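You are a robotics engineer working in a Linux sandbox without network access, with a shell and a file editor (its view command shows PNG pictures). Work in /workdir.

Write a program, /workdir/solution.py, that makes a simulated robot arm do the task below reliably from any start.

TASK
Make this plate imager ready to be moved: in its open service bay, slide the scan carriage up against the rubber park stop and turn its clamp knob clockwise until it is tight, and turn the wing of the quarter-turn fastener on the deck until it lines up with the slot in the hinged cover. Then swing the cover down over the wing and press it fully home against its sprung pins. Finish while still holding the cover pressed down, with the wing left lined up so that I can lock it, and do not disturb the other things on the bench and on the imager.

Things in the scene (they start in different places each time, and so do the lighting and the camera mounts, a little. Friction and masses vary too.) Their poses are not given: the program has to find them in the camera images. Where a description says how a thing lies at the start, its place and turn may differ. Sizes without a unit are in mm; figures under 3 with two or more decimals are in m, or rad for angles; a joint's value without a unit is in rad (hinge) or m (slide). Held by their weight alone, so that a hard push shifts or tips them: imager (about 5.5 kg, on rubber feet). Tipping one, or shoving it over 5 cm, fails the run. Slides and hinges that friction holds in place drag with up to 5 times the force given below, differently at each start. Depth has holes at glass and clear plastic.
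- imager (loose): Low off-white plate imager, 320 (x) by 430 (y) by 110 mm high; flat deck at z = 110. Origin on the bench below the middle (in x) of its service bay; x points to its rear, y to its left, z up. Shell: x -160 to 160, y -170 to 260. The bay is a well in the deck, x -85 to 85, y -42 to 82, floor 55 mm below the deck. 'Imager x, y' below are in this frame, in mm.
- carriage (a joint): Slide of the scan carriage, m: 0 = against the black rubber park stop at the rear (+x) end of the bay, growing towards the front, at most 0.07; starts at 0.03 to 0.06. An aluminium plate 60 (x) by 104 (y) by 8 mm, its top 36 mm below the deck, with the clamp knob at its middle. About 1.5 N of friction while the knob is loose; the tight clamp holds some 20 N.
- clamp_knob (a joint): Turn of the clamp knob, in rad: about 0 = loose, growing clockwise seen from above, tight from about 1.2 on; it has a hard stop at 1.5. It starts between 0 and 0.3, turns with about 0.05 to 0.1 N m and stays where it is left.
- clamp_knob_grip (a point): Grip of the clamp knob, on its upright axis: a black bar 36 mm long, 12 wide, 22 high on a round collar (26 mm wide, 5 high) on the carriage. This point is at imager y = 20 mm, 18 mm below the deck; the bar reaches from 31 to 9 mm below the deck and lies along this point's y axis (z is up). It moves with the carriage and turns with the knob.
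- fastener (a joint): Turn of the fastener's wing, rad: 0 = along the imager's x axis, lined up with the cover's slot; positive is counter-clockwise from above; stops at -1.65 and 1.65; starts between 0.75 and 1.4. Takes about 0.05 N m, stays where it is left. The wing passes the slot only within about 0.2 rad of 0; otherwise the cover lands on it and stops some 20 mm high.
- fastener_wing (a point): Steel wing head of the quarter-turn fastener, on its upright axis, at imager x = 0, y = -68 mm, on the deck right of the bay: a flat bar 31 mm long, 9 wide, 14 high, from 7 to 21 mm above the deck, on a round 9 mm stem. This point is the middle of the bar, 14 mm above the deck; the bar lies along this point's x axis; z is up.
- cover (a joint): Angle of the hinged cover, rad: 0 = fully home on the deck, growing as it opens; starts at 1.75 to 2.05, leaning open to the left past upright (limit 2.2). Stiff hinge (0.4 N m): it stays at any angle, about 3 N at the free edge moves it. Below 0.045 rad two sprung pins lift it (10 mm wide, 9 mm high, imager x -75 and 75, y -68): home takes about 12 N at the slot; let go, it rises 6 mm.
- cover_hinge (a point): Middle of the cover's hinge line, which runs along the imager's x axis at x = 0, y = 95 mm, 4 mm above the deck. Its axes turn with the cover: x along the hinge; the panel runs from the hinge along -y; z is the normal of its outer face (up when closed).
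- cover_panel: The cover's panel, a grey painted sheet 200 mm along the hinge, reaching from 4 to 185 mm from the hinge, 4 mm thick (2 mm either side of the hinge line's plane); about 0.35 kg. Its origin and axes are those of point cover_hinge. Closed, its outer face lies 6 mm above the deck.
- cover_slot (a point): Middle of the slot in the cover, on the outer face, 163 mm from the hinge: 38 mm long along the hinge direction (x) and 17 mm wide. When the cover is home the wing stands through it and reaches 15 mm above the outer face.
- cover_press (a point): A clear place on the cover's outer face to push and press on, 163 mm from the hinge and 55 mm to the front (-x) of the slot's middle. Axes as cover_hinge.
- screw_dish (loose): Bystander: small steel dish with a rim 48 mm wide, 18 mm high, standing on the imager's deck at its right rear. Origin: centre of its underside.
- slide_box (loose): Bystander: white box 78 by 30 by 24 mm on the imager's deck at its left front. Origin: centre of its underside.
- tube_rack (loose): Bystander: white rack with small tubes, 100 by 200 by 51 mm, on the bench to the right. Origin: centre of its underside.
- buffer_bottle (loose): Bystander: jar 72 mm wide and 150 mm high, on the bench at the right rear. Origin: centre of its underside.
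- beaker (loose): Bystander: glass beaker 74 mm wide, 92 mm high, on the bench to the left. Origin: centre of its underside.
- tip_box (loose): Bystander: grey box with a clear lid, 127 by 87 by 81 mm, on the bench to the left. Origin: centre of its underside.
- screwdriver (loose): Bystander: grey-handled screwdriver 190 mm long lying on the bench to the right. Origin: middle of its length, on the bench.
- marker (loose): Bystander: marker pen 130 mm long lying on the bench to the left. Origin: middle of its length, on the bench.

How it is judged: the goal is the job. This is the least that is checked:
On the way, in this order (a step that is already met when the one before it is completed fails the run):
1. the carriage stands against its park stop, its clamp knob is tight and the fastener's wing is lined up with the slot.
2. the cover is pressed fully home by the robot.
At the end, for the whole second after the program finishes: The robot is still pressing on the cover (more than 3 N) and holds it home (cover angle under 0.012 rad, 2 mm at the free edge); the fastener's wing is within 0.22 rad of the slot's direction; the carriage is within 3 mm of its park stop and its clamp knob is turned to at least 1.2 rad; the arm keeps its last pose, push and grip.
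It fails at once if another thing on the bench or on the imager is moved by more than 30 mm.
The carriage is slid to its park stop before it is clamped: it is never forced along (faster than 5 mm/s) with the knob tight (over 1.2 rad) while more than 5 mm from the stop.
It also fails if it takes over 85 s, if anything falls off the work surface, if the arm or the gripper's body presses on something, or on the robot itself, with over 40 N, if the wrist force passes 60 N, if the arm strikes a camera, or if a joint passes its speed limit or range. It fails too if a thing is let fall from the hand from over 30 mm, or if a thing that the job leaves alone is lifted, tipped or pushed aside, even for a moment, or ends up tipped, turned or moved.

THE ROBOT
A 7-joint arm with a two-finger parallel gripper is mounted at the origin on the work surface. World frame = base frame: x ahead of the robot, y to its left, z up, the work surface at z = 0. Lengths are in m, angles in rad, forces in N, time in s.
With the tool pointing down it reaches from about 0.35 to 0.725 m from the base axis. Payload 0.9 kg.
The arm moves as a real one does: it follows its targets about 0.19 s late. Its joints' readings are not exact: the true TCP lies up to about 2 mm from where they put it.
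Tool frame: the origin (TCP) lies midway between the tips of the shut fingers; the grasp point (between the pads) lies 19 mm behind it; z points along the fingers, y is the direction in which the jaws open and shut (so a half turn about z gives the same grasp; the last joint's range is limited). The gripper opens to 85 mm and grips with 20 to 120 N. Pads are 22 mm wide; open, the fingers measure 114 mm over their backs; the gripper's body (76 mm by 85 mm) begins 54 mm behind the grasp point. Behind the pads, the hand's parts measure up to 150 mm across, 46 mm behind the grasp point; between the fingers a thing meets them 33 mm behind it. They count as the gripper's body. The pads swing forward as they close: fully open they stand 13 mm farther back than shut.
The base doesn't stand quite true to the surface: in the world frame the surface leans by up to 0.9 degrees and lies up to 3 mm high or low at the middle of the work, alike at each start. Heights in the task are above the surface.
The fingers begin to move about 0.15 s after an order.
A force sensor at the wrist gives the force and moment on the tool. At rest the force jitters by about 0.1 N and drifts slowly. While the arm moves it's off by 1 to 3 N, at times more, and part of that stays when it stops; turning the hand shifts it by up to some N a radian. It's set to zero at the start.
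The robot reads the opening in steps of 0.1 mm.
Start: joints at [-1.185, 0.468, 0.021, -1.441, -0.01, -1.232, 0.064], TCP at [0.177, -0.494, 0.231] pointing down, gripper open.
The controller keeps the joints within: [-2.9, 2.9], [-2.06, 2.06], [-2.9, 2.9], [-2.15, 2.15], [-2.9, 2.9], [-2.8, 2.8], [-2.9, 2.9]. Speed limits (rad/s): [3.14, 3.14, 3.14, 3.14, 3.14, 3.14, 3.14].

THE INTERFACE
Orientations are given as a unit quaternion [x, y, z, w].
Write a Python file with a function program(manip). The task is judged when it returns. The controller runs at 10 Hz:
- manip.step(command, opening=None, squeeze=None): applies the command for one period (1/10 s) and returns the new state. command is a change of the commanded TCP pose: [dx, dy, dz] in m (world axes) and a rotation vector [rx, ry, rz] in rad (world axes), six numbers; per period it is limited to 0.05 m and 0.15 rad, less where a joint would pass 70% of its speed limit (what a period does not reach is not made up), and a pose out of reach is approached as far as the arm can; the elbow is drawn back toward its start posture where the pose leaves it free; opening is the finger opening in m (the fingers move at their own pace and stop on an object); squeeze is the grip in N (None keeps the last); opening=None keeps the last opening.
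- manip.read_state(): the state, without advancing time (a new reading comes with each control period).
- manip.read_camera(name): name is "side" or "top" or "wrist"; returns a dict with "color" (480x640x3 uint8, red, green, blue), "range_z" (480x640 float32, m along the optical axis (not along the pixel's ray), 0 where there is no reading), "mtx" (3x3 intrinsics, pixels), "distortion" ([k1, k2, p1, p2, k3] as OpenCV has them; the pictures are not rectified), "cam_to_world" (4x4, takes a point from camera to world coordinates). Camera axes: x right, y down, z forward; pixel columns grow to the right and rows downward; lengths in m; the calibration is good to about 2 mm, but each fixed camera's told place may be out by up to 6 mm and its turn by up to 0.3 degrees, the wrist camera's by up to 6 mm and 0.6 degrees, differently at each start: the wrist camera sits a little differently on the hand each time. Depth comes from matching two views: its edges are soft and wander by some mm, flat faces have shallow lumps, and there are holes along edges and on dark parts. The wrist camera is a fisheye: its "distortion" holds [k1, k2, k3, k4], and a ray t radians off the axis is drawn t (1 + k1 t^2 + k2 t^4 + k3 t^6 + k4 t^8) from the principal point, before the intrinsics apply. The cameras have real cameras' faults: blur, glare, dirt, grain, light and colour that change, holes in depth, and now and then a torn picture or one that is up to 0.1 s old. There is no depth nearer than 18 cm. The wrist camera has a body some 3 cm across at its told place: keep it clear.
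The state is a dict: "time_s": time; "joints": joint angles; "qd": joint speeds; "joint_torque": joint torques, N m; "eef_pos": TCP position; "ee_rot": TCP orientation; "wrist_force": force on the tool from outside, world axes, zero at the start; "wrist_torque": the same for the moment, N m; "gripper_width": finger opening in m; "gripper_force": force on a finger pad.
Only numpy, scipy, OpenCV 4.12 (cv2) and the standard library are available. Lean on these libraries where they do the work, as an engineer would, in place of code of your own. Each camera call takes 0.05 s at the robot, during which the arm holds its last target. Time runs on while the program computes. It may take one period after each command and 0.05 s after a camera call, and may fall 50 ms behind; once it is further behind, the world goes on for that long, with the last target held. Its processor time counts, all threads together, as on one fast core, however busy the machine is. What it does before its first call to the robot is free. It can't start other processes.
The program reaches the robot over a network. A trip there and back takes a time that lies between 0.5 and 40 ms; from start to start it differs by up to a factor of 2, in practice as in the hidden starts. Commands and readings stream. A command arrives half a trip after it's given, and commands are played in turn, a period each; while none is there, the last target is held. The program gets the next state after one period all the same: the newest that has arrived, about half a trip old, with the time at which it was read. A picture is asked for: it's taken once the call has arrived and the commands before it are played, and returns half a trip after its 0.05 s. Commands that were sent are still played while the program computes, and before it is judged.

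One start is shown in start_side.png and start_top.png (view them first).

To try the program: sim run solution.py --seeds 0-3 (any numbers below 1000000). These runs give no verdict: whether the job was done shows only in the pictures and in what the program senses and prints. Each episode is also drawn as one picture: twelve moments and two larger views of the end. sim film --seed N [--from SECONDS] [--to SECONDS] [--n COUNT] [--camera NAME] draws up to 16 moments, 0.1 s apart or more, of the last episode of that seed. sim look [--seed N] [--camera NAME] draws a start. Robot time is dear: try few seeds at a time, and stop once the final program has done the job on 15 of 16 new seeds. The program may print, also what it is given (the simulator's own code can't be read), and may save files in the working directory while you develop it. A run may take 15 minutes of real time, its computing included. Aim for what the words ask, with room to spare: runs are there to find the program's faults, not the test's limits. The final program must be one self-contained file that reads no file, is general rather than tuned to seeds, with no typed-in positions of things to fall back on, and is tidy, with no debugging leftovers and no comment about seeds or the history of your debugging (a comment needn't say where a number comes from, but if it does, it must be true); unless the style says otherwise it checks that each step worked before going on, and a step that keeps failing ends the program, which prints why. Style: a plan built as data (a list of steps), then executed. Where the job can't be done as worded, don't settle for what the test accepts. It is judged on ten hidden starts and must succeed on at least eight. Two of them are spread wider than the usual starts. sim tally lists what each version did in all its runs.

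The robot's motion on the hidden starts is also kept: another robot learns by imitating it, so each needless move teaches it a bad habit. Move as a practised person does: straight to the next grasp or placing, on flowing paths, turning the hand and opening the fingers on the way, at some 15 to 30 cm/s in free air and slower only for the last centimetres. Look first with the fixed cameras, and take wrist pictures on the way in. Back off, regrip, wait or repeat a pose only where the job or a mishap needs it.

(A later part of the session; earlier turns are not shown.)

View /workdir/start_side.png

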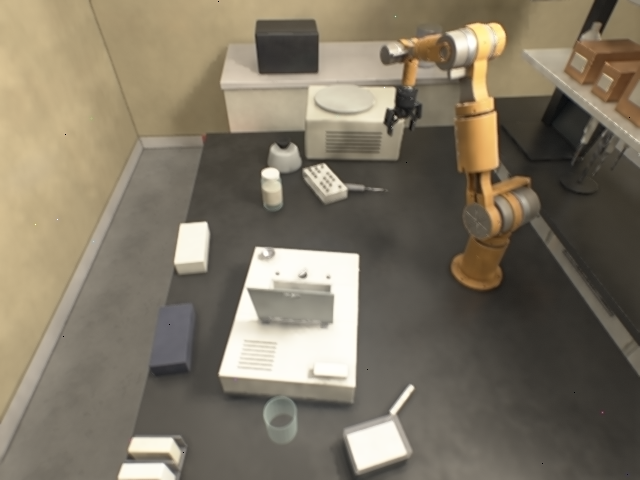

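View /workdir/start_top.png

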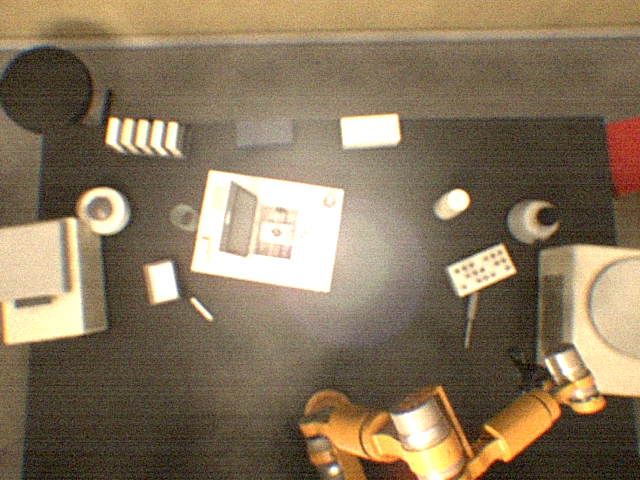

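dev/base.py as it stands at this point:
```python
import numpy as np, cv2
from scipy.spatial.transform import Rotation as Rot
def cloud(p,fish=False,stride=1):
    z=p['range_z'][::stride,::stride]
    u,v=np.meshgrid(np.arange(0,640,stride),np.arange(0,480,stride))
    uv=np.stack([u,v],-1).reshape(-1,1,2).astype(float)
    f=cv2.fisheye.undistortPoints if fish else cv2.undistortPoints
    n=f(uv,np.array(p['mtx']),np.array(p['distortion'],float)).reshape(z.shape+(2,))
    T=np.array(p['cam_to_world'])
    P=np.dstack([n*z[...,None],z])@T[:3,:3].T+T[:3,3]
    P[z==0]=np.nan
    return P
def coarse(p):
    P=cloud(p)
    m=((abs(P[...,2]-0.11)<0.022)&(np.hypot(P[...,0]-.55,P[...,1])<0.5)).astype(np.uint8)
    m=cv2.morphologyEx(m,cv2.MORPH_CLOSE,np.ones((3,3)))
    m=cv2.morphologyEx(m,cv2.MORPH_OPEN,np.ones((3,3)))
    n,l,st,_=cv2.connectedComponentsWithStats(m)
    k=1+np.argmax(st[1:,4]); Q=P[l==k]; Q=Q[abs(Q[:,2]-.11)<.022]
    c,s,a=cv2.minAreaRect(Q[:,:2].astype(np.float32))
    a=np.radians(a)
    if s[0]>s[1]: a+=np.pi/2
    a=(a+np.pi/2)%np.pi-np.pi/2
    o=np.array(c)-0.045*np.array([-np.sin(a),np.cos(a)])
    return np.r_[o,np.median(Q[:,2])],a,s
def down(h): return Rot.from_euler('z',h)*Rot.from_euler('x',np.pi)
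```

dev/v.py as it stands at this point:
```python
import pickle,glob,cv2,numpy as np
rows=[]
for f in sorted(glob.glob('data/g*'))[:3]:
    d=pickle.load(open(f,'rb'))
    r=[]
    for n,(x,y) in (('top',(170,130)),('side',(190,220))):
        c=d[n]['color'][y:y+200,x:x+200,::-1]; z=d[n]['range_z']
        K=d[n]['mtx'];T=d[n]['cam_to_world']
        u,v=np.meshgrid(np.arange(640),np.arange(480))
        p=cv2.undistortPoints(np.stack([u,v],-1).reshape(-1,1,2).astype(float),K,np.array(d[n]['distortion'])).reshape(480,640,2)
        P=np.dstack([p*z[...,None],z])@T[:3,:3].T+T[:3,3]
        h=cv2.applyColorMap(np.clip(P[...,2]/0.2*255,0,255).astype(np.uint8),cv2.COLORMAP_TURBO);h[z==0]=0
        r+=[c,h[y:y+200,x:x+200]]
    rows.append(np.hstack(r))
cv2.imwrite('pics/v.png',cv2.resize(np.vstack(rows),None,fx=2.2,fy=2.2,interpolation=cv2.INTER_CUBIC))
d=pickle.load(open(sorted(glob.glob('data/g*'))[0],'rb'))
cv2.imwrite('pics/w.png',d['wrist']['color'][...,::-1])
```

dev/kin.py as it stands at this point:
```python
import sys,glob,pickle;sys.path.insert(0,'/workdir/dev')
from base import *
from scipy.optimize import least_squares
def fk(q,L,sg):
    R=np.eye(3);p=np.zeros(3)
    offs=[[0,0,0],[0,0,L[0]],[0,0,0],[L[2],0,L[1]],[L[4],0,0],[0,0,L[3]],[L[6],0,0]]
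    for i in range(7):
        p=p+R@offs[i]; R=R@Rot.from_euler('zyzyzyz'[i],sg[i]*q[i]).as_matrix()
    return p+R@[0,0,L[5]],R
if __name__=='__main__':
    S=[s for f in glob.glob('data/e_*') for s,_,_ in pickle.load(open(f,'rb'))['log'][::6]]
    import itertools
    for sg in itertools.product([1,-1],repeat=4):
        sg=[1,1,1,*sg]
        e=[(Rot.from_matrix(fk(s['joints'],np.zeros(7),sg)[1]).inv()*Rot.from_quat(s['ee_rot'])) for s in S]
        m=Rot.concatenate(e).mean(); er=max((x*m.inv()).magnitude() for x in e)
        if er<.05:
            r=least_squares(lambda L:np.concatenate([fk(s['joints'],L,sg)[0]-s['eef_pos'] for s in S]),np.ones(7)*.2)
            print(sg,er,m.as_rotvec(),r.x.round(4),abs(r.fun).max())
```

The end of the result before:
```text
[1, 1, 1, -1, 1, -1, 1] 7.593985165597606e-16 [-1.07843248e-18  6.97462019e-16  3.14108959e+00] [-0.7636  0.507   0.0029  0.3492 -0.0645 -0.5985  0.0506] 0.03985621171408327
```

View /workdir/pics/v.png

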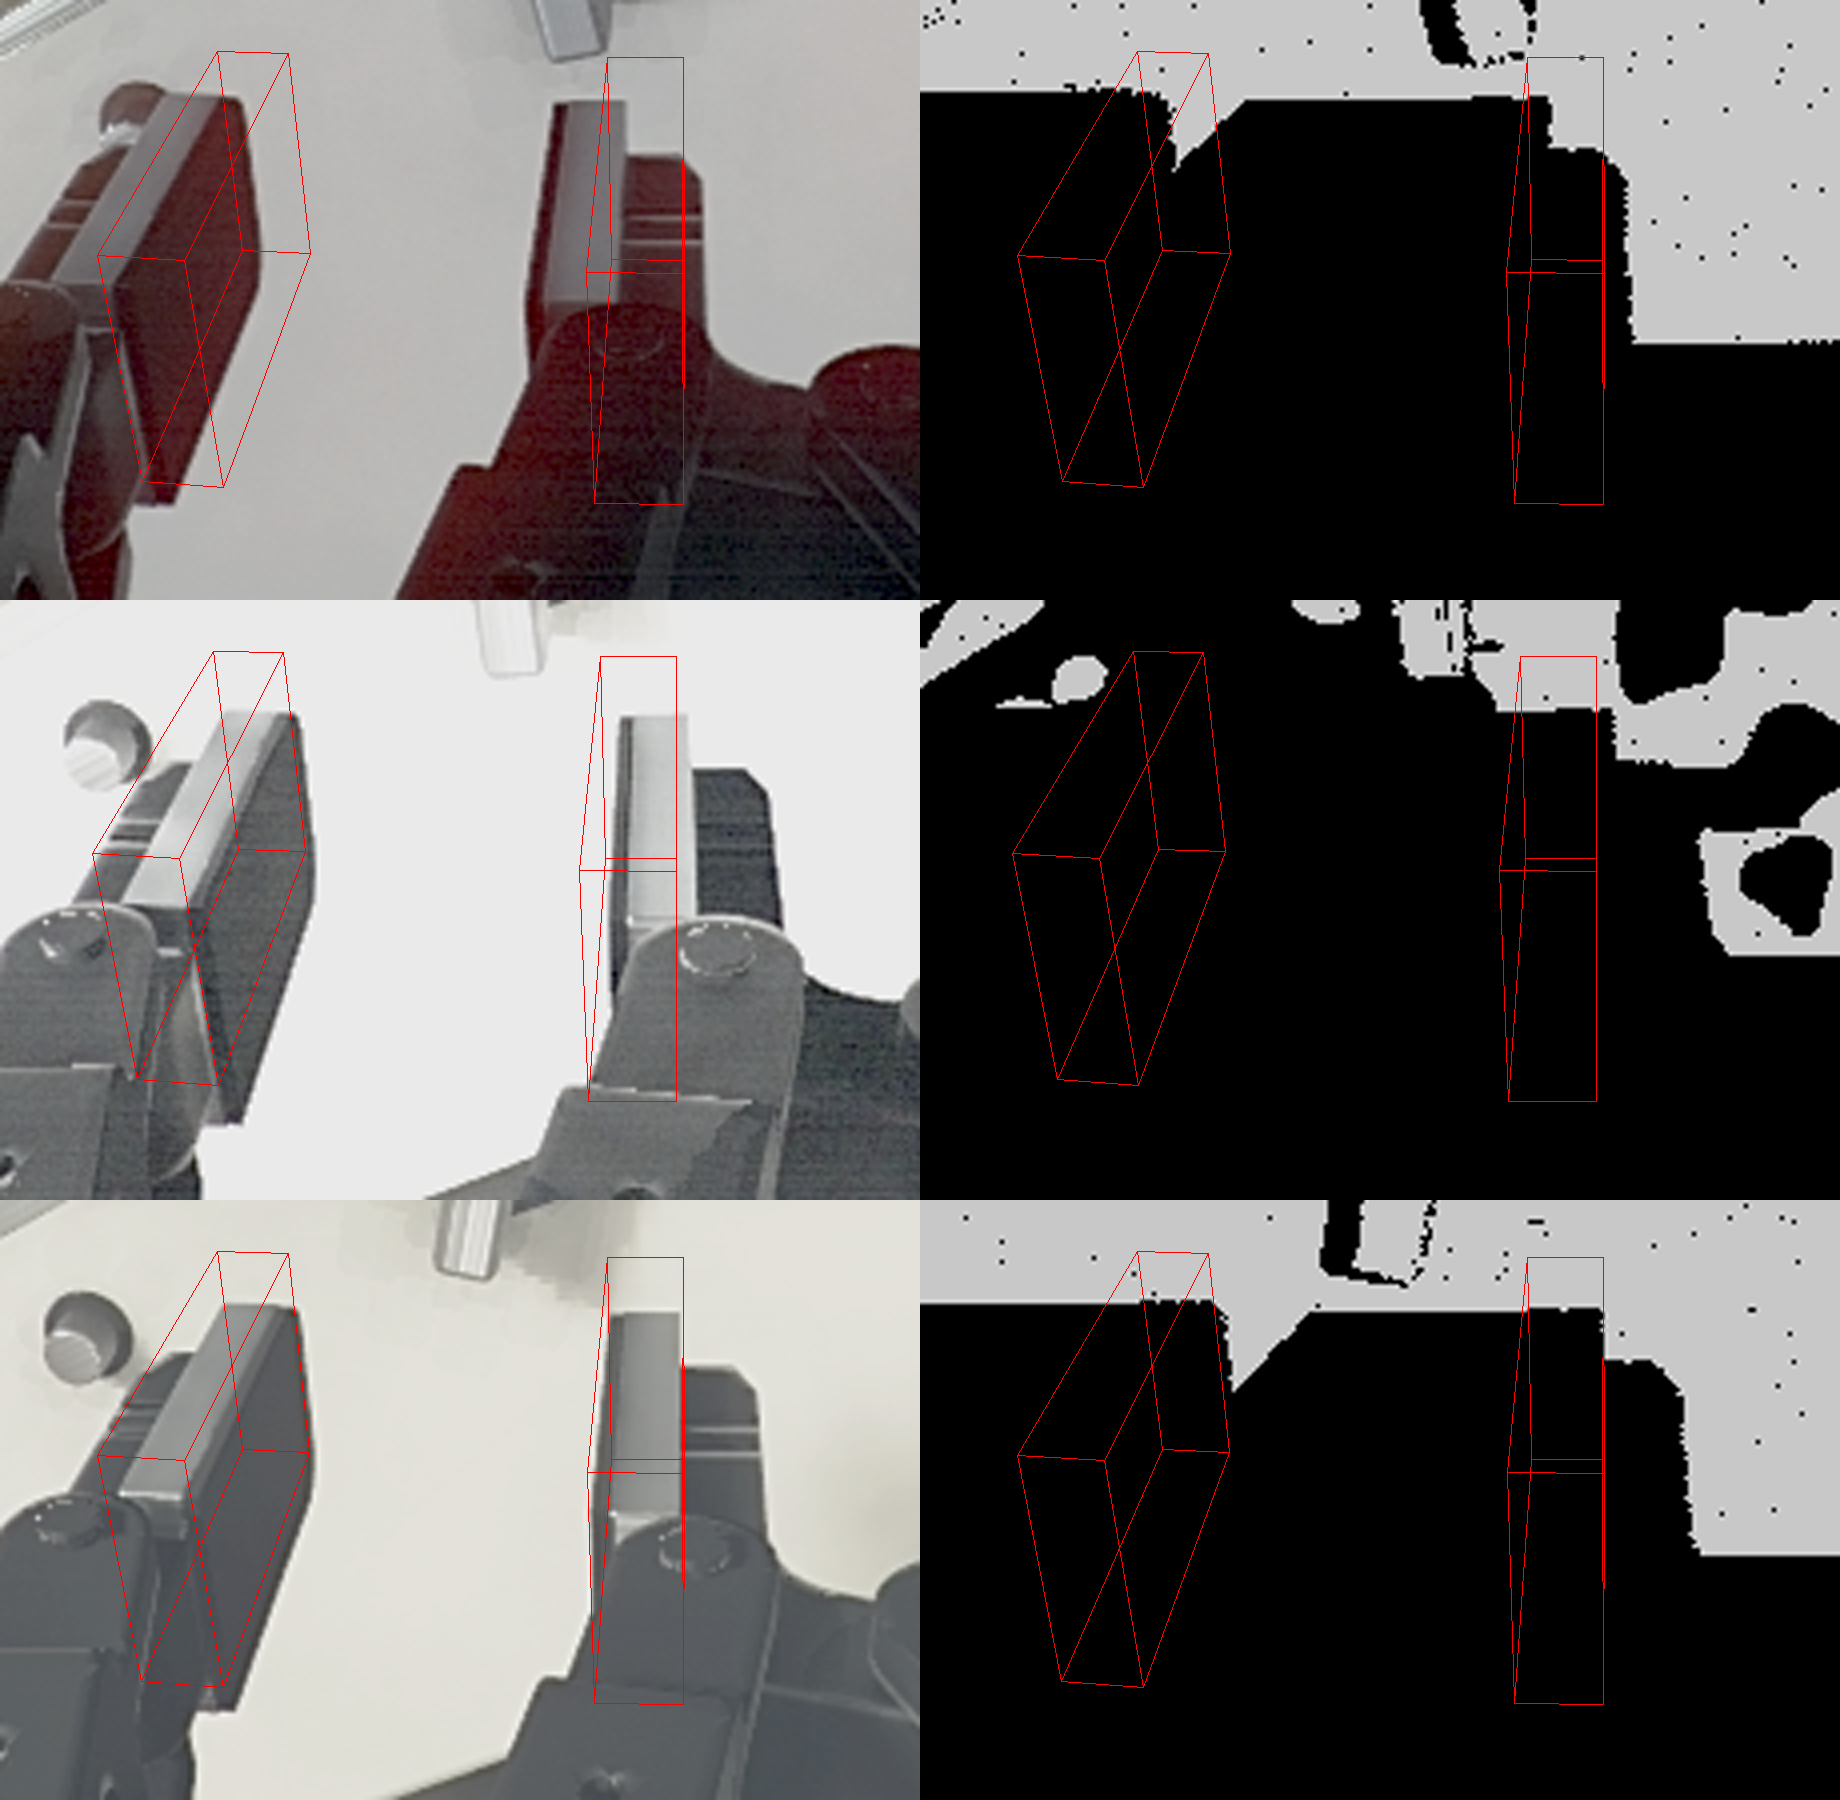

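```bash
cd /workdir; cat > dev/t2.py <<'E'
import sys,glob,pickle,time;sys.path.insert(0,'dev')
from base import *
from scipy.optimize import least_squares,minimize
def proj(p,C): return cv2.fisheye.distortPoints((C[:,:2]/C[:,2:])[None],p['mtx'],np.array(p['distortion']))[0]
def bar(p,P,o,a,c,top,L,W,angs,reach,res=.0005):
    # ortho view on plane z=top
    n=int((reach+L/2+.006)/res); g=np.arange(-n,n+1)*res
    X,Y=np.meshgrid(g,g); Q=np.stack([X+c[0],Y+c[1],0*X+top],-1).reshape(-1,3)
    Q=Rot.from_euler('z',a).apply(Q)+o; T=p['cam_to_world']
    uv=proj(p,(Q-T[:3,3])@T[:3,:3]).reshape(X.shape+(2,)).astype(np.float32)
    h=cv2.remap((P[...,2]-o[2]-top).astype(np.float32),uv,None,cv2.INTER_NEAREST,borderValue=np.nan)
    lab=np.where(abs(h)<.002,1,np.where(h<-.002,-1,0)).astype(np.float32)
    m=int((L/2+.006)/res); x,y=np.meshgrid(np.arange(-m,m+1)*res,np.arange(-m,m+1)*res)
    best=(-1e9,)
    for t in angs:
        d=np.maximum(abs(x*np.cos(t)+y*np.sin(t))-L/2,abs(-x*np.sin(t)+y*np.cos(t))-W/2)
        k=np.clip(.5-d/res,0,1).astype(np.float32)
        r=cv2.matchTemplate(lab,k,cv2.TM_CCORR)/k.sum(); _,v,_,l=cv2.minMaxLoc(r)
        if v>best[0]: best=(v,t,c[0]+(l[0]+m-n)*res,c[1]+(l[1]+m-n)*res)
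    return best,lab,h
def padfit(p,s):
    w=s['gripper_width']/2
    E=[]
    def seg(a,b,n):
        a,b=np.array(a),np.array(b)
        E.append(a+(b-a)*np.linspace(.1,.9,n)[:,None])
    t=.007;x=.011;l=.0375
    seg([x,-w-t,0],[x,-w,0],8);seg([x,-w,0],[-x,-w,0],12);seg([-x,-w,0],[-x,-w,-l],16)
    seg([-x,w,0],[x,w,0],12);seg([x,w,0],[x,w+t,0],8);seg([x,w+t,0],[x,w+t,-.008],5)
    R=Rot.from_quat(s['ee_rot']);T=p['cam_to_world']
    C=[(R.apply(e)+s['eef_pos']-T[:3,3])@T[:3,:3] for e in E]
    N=[]
    for c in C:
        u=proj(p,c);d=u[-1]-u[0];d/=np.linalg.norm(d);N.append(np.tile([d[1],-d[0]],(len(c),1)))
    C=np.vstack(C);N=np.vstack(N);M=R.as_matrix().T@T[:3,:3]
    g=cv2.GaussianBlur(np.log(p['color'].mean(2)+10).astype(np.float32),(0,0),1)
    gx,gy=cv2.Sobel(g,-1,1,0)/8,cv2.Sobel(g,-1,0,1)/8
    def sc(D):
        uv=proj(p,(C[None]-(D@M)[:,None]).reshape(-1,3)).reshape(len(D),-1,2).astype(np.float32)
        return np.tanh((cv2.remap(gx,uv,None,1)*N[:,0]+cv2.remap(gy,uv,None,1)*N[:,1])/.15).mean(1)
    G=np.mgrid[-1:1:21j,-1:1:21j,-1:1:21j].reshape(3,-1).T
    D=G*.012;b=D[sc(D).argmax()];D=b+G*.002;r=sc(D)
    return D[r.argmax()],r.max()
for f in sorted(glob.glob('data/e_*')):
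    d=pickle.load(open(f,'rb'));o=d['o'].copy();a=d['a'];print(f);A=[];b=[];ims=[]
    for p,s in d['pics'][1:]:
        P=cloud(p,True); Q=Rot.from_euler('z',-a).apply((P-d['o']).reshape(-1,3))
        m=(abs(Q[:,0])<.14)&(Q[:,1]>-.15)&(Q[:,1]<-.055)&(abs(Q[:,2])<.015);q=Q[m]
        m=abs(q[:,2]-np.median(q[:,2]))<.003;q=q[m]
        pl=np.linalg.lstsq(np.c_[q[:,:2]-[0,-.068],np.ones(len(q))],q[:,2],rcond=None)[0]
        o[2]=d['o'][2]+pl[2]
        w,l1,h1=bar(p,P,o,a,(0,-.068),.021,.031,.009,np.arange(.6,1.55,.02),.02)
        k,l2,h2=bar(p,P,o,a,(-.008,.02),-.009,.036,.012,np.arange(1.1,1.7,.02),.03)
        pf=padfit(p,s)
        print(' pl',pl[:2].round(4),o[2].round(4),'wing',np.round(w,4),'knob',np.round(k,4),'pad',(pf[0]*1e3).round(1),pf[1].round(2))
        ims.append(np.vstack([cv2.resize((l*127+128).astype(np.uint8),(220,220)) for l in(l1,l2)]))
        if len(ims)>2 and w[0]>.5:
            Rt=(Rot.from_euler('z',-a)*Rot.from_quat(s['ee_rot'])).as_matrix()[:2,:2]
            A+=[np.c_[-Rt,np.eye(2),np.zeros((2,2))]];b+=[w[2:]]
        if len(ims)>2 and k[0]>.5:
            Rt=(Rot.from_euler('z',-a)*Rot.from_quat(s['ee_rot'])).as_matrix()[:2,:2]
            A+=[np.c_[-Rt,np.zeros((2,2)),np.eye(2)]];b+=[k[2:]]
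    x=np.linalg.lstsq(np.vstack(A),np.concatenate(b),rcond=None)[0];print((x*1e3).round(1),((np.vstack(A)@x-np.concatenate(b))*1e3).round(1))
    cv2.imwrite('pics/l%s.png'%f[7:10],np.hstack(ims))
cv2.imwrite('pics/v.png',np.vstack([cv2.imread(f) for f in sorted(glob.glob('pics/l???.png'))]))
E
python3 dev/t2.py; sed -i 's/np.ones(7)\*.2)/np.ones(7)*.2)/; s/offs=.*/offs=[[0,0,0],[0,0,L[0]],[0,0,0],[L[2],0,L[1]],[L[4],0,0],[0,0,L[3]],[L[6],0,0]]/' dev/kin.py
cat > dev/kin2.py <<'E'
import sys,glob,pickle;sys.path.insert(0,'/workdir/dev')
from base import *
sg=[1,1,1,-1,1,-1,1]
def A(q):
    R=np.eye(3);o=[R]
    for i in range(7): R=R@Rot.from_euler('zyzyzyz'[i],sg[i]*q[i]).as_matrix();o.append(R)
    return np.hstack(o)
S=[s for f in glob.glob('data/e_*') for s,_,_ in pickle.load(open(f,'rb'))['log']]
M=np.vstack([A(s['joints']) for s in S]);b=np.concatenate([s['eef_pos'] for s in S])
x=np.linalg.lstsq(M,b,rcond=1e-9)[0];print(x.reshape(-1,3).round(4),abs(M@x-b).max());np.save('dev/links.npy',x)
E
python3 dev/kin2.py
```

View /workdir/pics/v.png

```text
data/e_255.pkl
 pl [-0.0003 -0.    ] 0.1117 wing [ 0.7031  1.32    0.0045 -0.07  ] knob [ 0.1517  1.64   -0.0125  0.018 ] pad [13.4 -5.2  0.4] 0.63
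 pl [-0.002   0.0013] 0.1111 wing [ 0.8028  1.28    0.004  -0.07  ] knob [ 0.5649  1.52   -0.0125  0.019 ] pad [14.  -0.4 -0.4] 0.61
 pl [-0.003   0.0005] 0.1108 wing [ 0.5537  1.32    0.0025 -0.069 ] knob [ 0.6785  1.48   -0.013   0.018 ] pad [5.2 6.  0.6] 0.88
 pl [-0.0034 -0.0012] 0.1106 wing [ 0.7394  1.26    0.002  -0.074 ] knob [ 0.6348  1.52   -0.0135  0.015 ] pad [ 10.2   8.2 -10.4] 0.8
 pl [-0.0033 -0.0014] 0.1107 wing [ 0.      1.12   -0.0125 -0.088 ] knob [ 0.5616  1.54   -0.014   0.0155] pad [ 10.2   8.6 -10.4] 0.74
 pl [-0.0048 -0.0012] 0.1106 wing [ 0.305   1.24    0.0015 -0.0745] knob [ 0.5995  1.52   -0.014   0.014 ] pad [  1.8  11.2 -14. ] 0.4
 pl [-0.0013  0.0027] 0.1104 wing [ 0.7356  1.3     0.006  -0.0675] knob [ 0.61    1.48   -0.0095  0.02  ] pad [ 11.2   9.  -11.6] 0.51
[  2.4   6.3   8.3 -73.8  -7.2  14.2] [ 0.3 -1.   0.3  0.1 -0.3  1.1 -0.4  0.2  0.1 -0.3  0.1 -0.4 -0.  -0.1
 -0.1  0.5]
data/e_369.pkl
 pl [-0.0005  0.0063] 0.1155 wing [ 0.4056  1.1    -0.0055 -0.0715] knob [ 0.6659  1.2    -0.022   0.0145] pad [ 11.  -12.4   5.6] 0.6
 pl [-0.0017  0.0052] 0.1146 wing [ 0.5778  1.16   -0.0055 -0.071 ] knob [ 0.844  1.26  -0.022  0.015] pad [ 8.4 -7.8  4.4] 0.58
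 pl [-0.0034  0.0035] 0.114 wing [ 0.6701  1.2    -0.0055 -0.0705] knob [ 0.8206  1.34   -0.022   0.0155] pad [ 4.4 -0.8  5.2] 0.77
 pl [-0.0065  0.002 ] 0.1135 wing [ 0.5519  1.1    -0.004  -0.073 ] knob [ 0.7817  1.36   -0.0205  0.015 ] pad [ 5.6 -1.   2.2] 0.83
 pl [-0.0071  0.0024] 0.1133 wing [ 0.0269  0.72   -0.016  -0.0875] knob [ 0.8106  1.28   -0.0205  0.013 ] pad [ 6.  -0.2  1. ] 0.77
 pl [-0.0086  0.    ] 0.1132 wing [ 0.1611  1.28   -0.003  -0.072 ] knob [ 0.7127  1.34   -0.021   0.014 ] pad [ -3.8   1.4 -10. ] 0.37
 pl [0.0006 0.0078] 0.113 wing [ 0.6667  1.18   -0.0055 -0.0705] knob [ 0.6414  1.28   -0.0215  0.0185] pad [ 7.   0.2 -0.8] 0.76
[  3.3   1.   -1.9 -70.5 -18.4  16.8] [ 0.2 -1.1  0.3  0.2 -0.4  0.  -0.4 -0.7 -0.4  1.3  0.7 -0.2  0.2  1.
 -0.2 -0.7]
data/e_587.pkl
 pl [ 0.0059 -0.006 ] 0.11 wing [ 0.7449  0.94   -0.007  -0.0685] knob [ 0.407   1.34   -0.018   0.0175] pad [ 8.  -7.2  1. ] 0.53
 pl [ 0.0061 -0.0061] 0.1101 wing [ 0.7444  0.86   -0.0065 -0.069 ] knob [ 0.4811  1.36   -0.0175  0.0195] pad [12.8 -1.6 -8. ] 0.5
 pl [ 0.0062 -0.0044] 0.1101 wing [ 0.6314  0.84   -0.007  -0.0685] knob [ 0.4587  1.36   -0.018   0.0195] pad [6.2 0.4 0.6] 0.78
 pl [ 0.0073 -0.0032] 0.1102 wing [ 0.6968  0.84   -0.007  -0.071 ] knob [ 0.5771  1.38   -0.0165  0.0175] pad [ 7.4  0.8 -2.8] 0.86
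 pl [ 0.0074 -0.0031] 0.1103 wing [ 0.1397  0.88   -0.0135 -0.0795] knob [ 0.5907  1.36   -0.0165  0.018 ] pad [ 7.8  1.2 -3.6] 0.79
 pl [ 0.0075 -0.0041] 0.11 wing [ 0.1488  0.76   -0.008  -0.071 ] knob [ 0.5784  1.38   -0.0165  0.0175] pad [ -2.8   2.8 -14. ] 0.26
 pl [ 0.0041 -0.0057] 0.1101 wing [ 0.8056  0.86   -0.0085 -0.0665] knob [ 0.4214  1.34   -0.0185  0.022 ] pad [ 6.6  1.4 -5.8] 0.66
[  4.1   0.9  -4.  -67.4 -14.   21. ] [-0.8 -0.5  0.3  0.5 -0.3  0.3 -0.3 -0.2  0.5 -0.2  0.5 -0. ]
[[ 0.      0.      0.1274]
 [-0.      0.0354  0.1274]
 [ 0.      0.0353  0.2204]
 [-0.     -0.0281  0.2204]
 [ 0.     -0.0281  0.1716]
 [-0.     -0.0219  0.1716]
 [-0.     -0.0218  0.1512]
 [ 0.      0.      0.1512]] 5.828670879282072e-16
```

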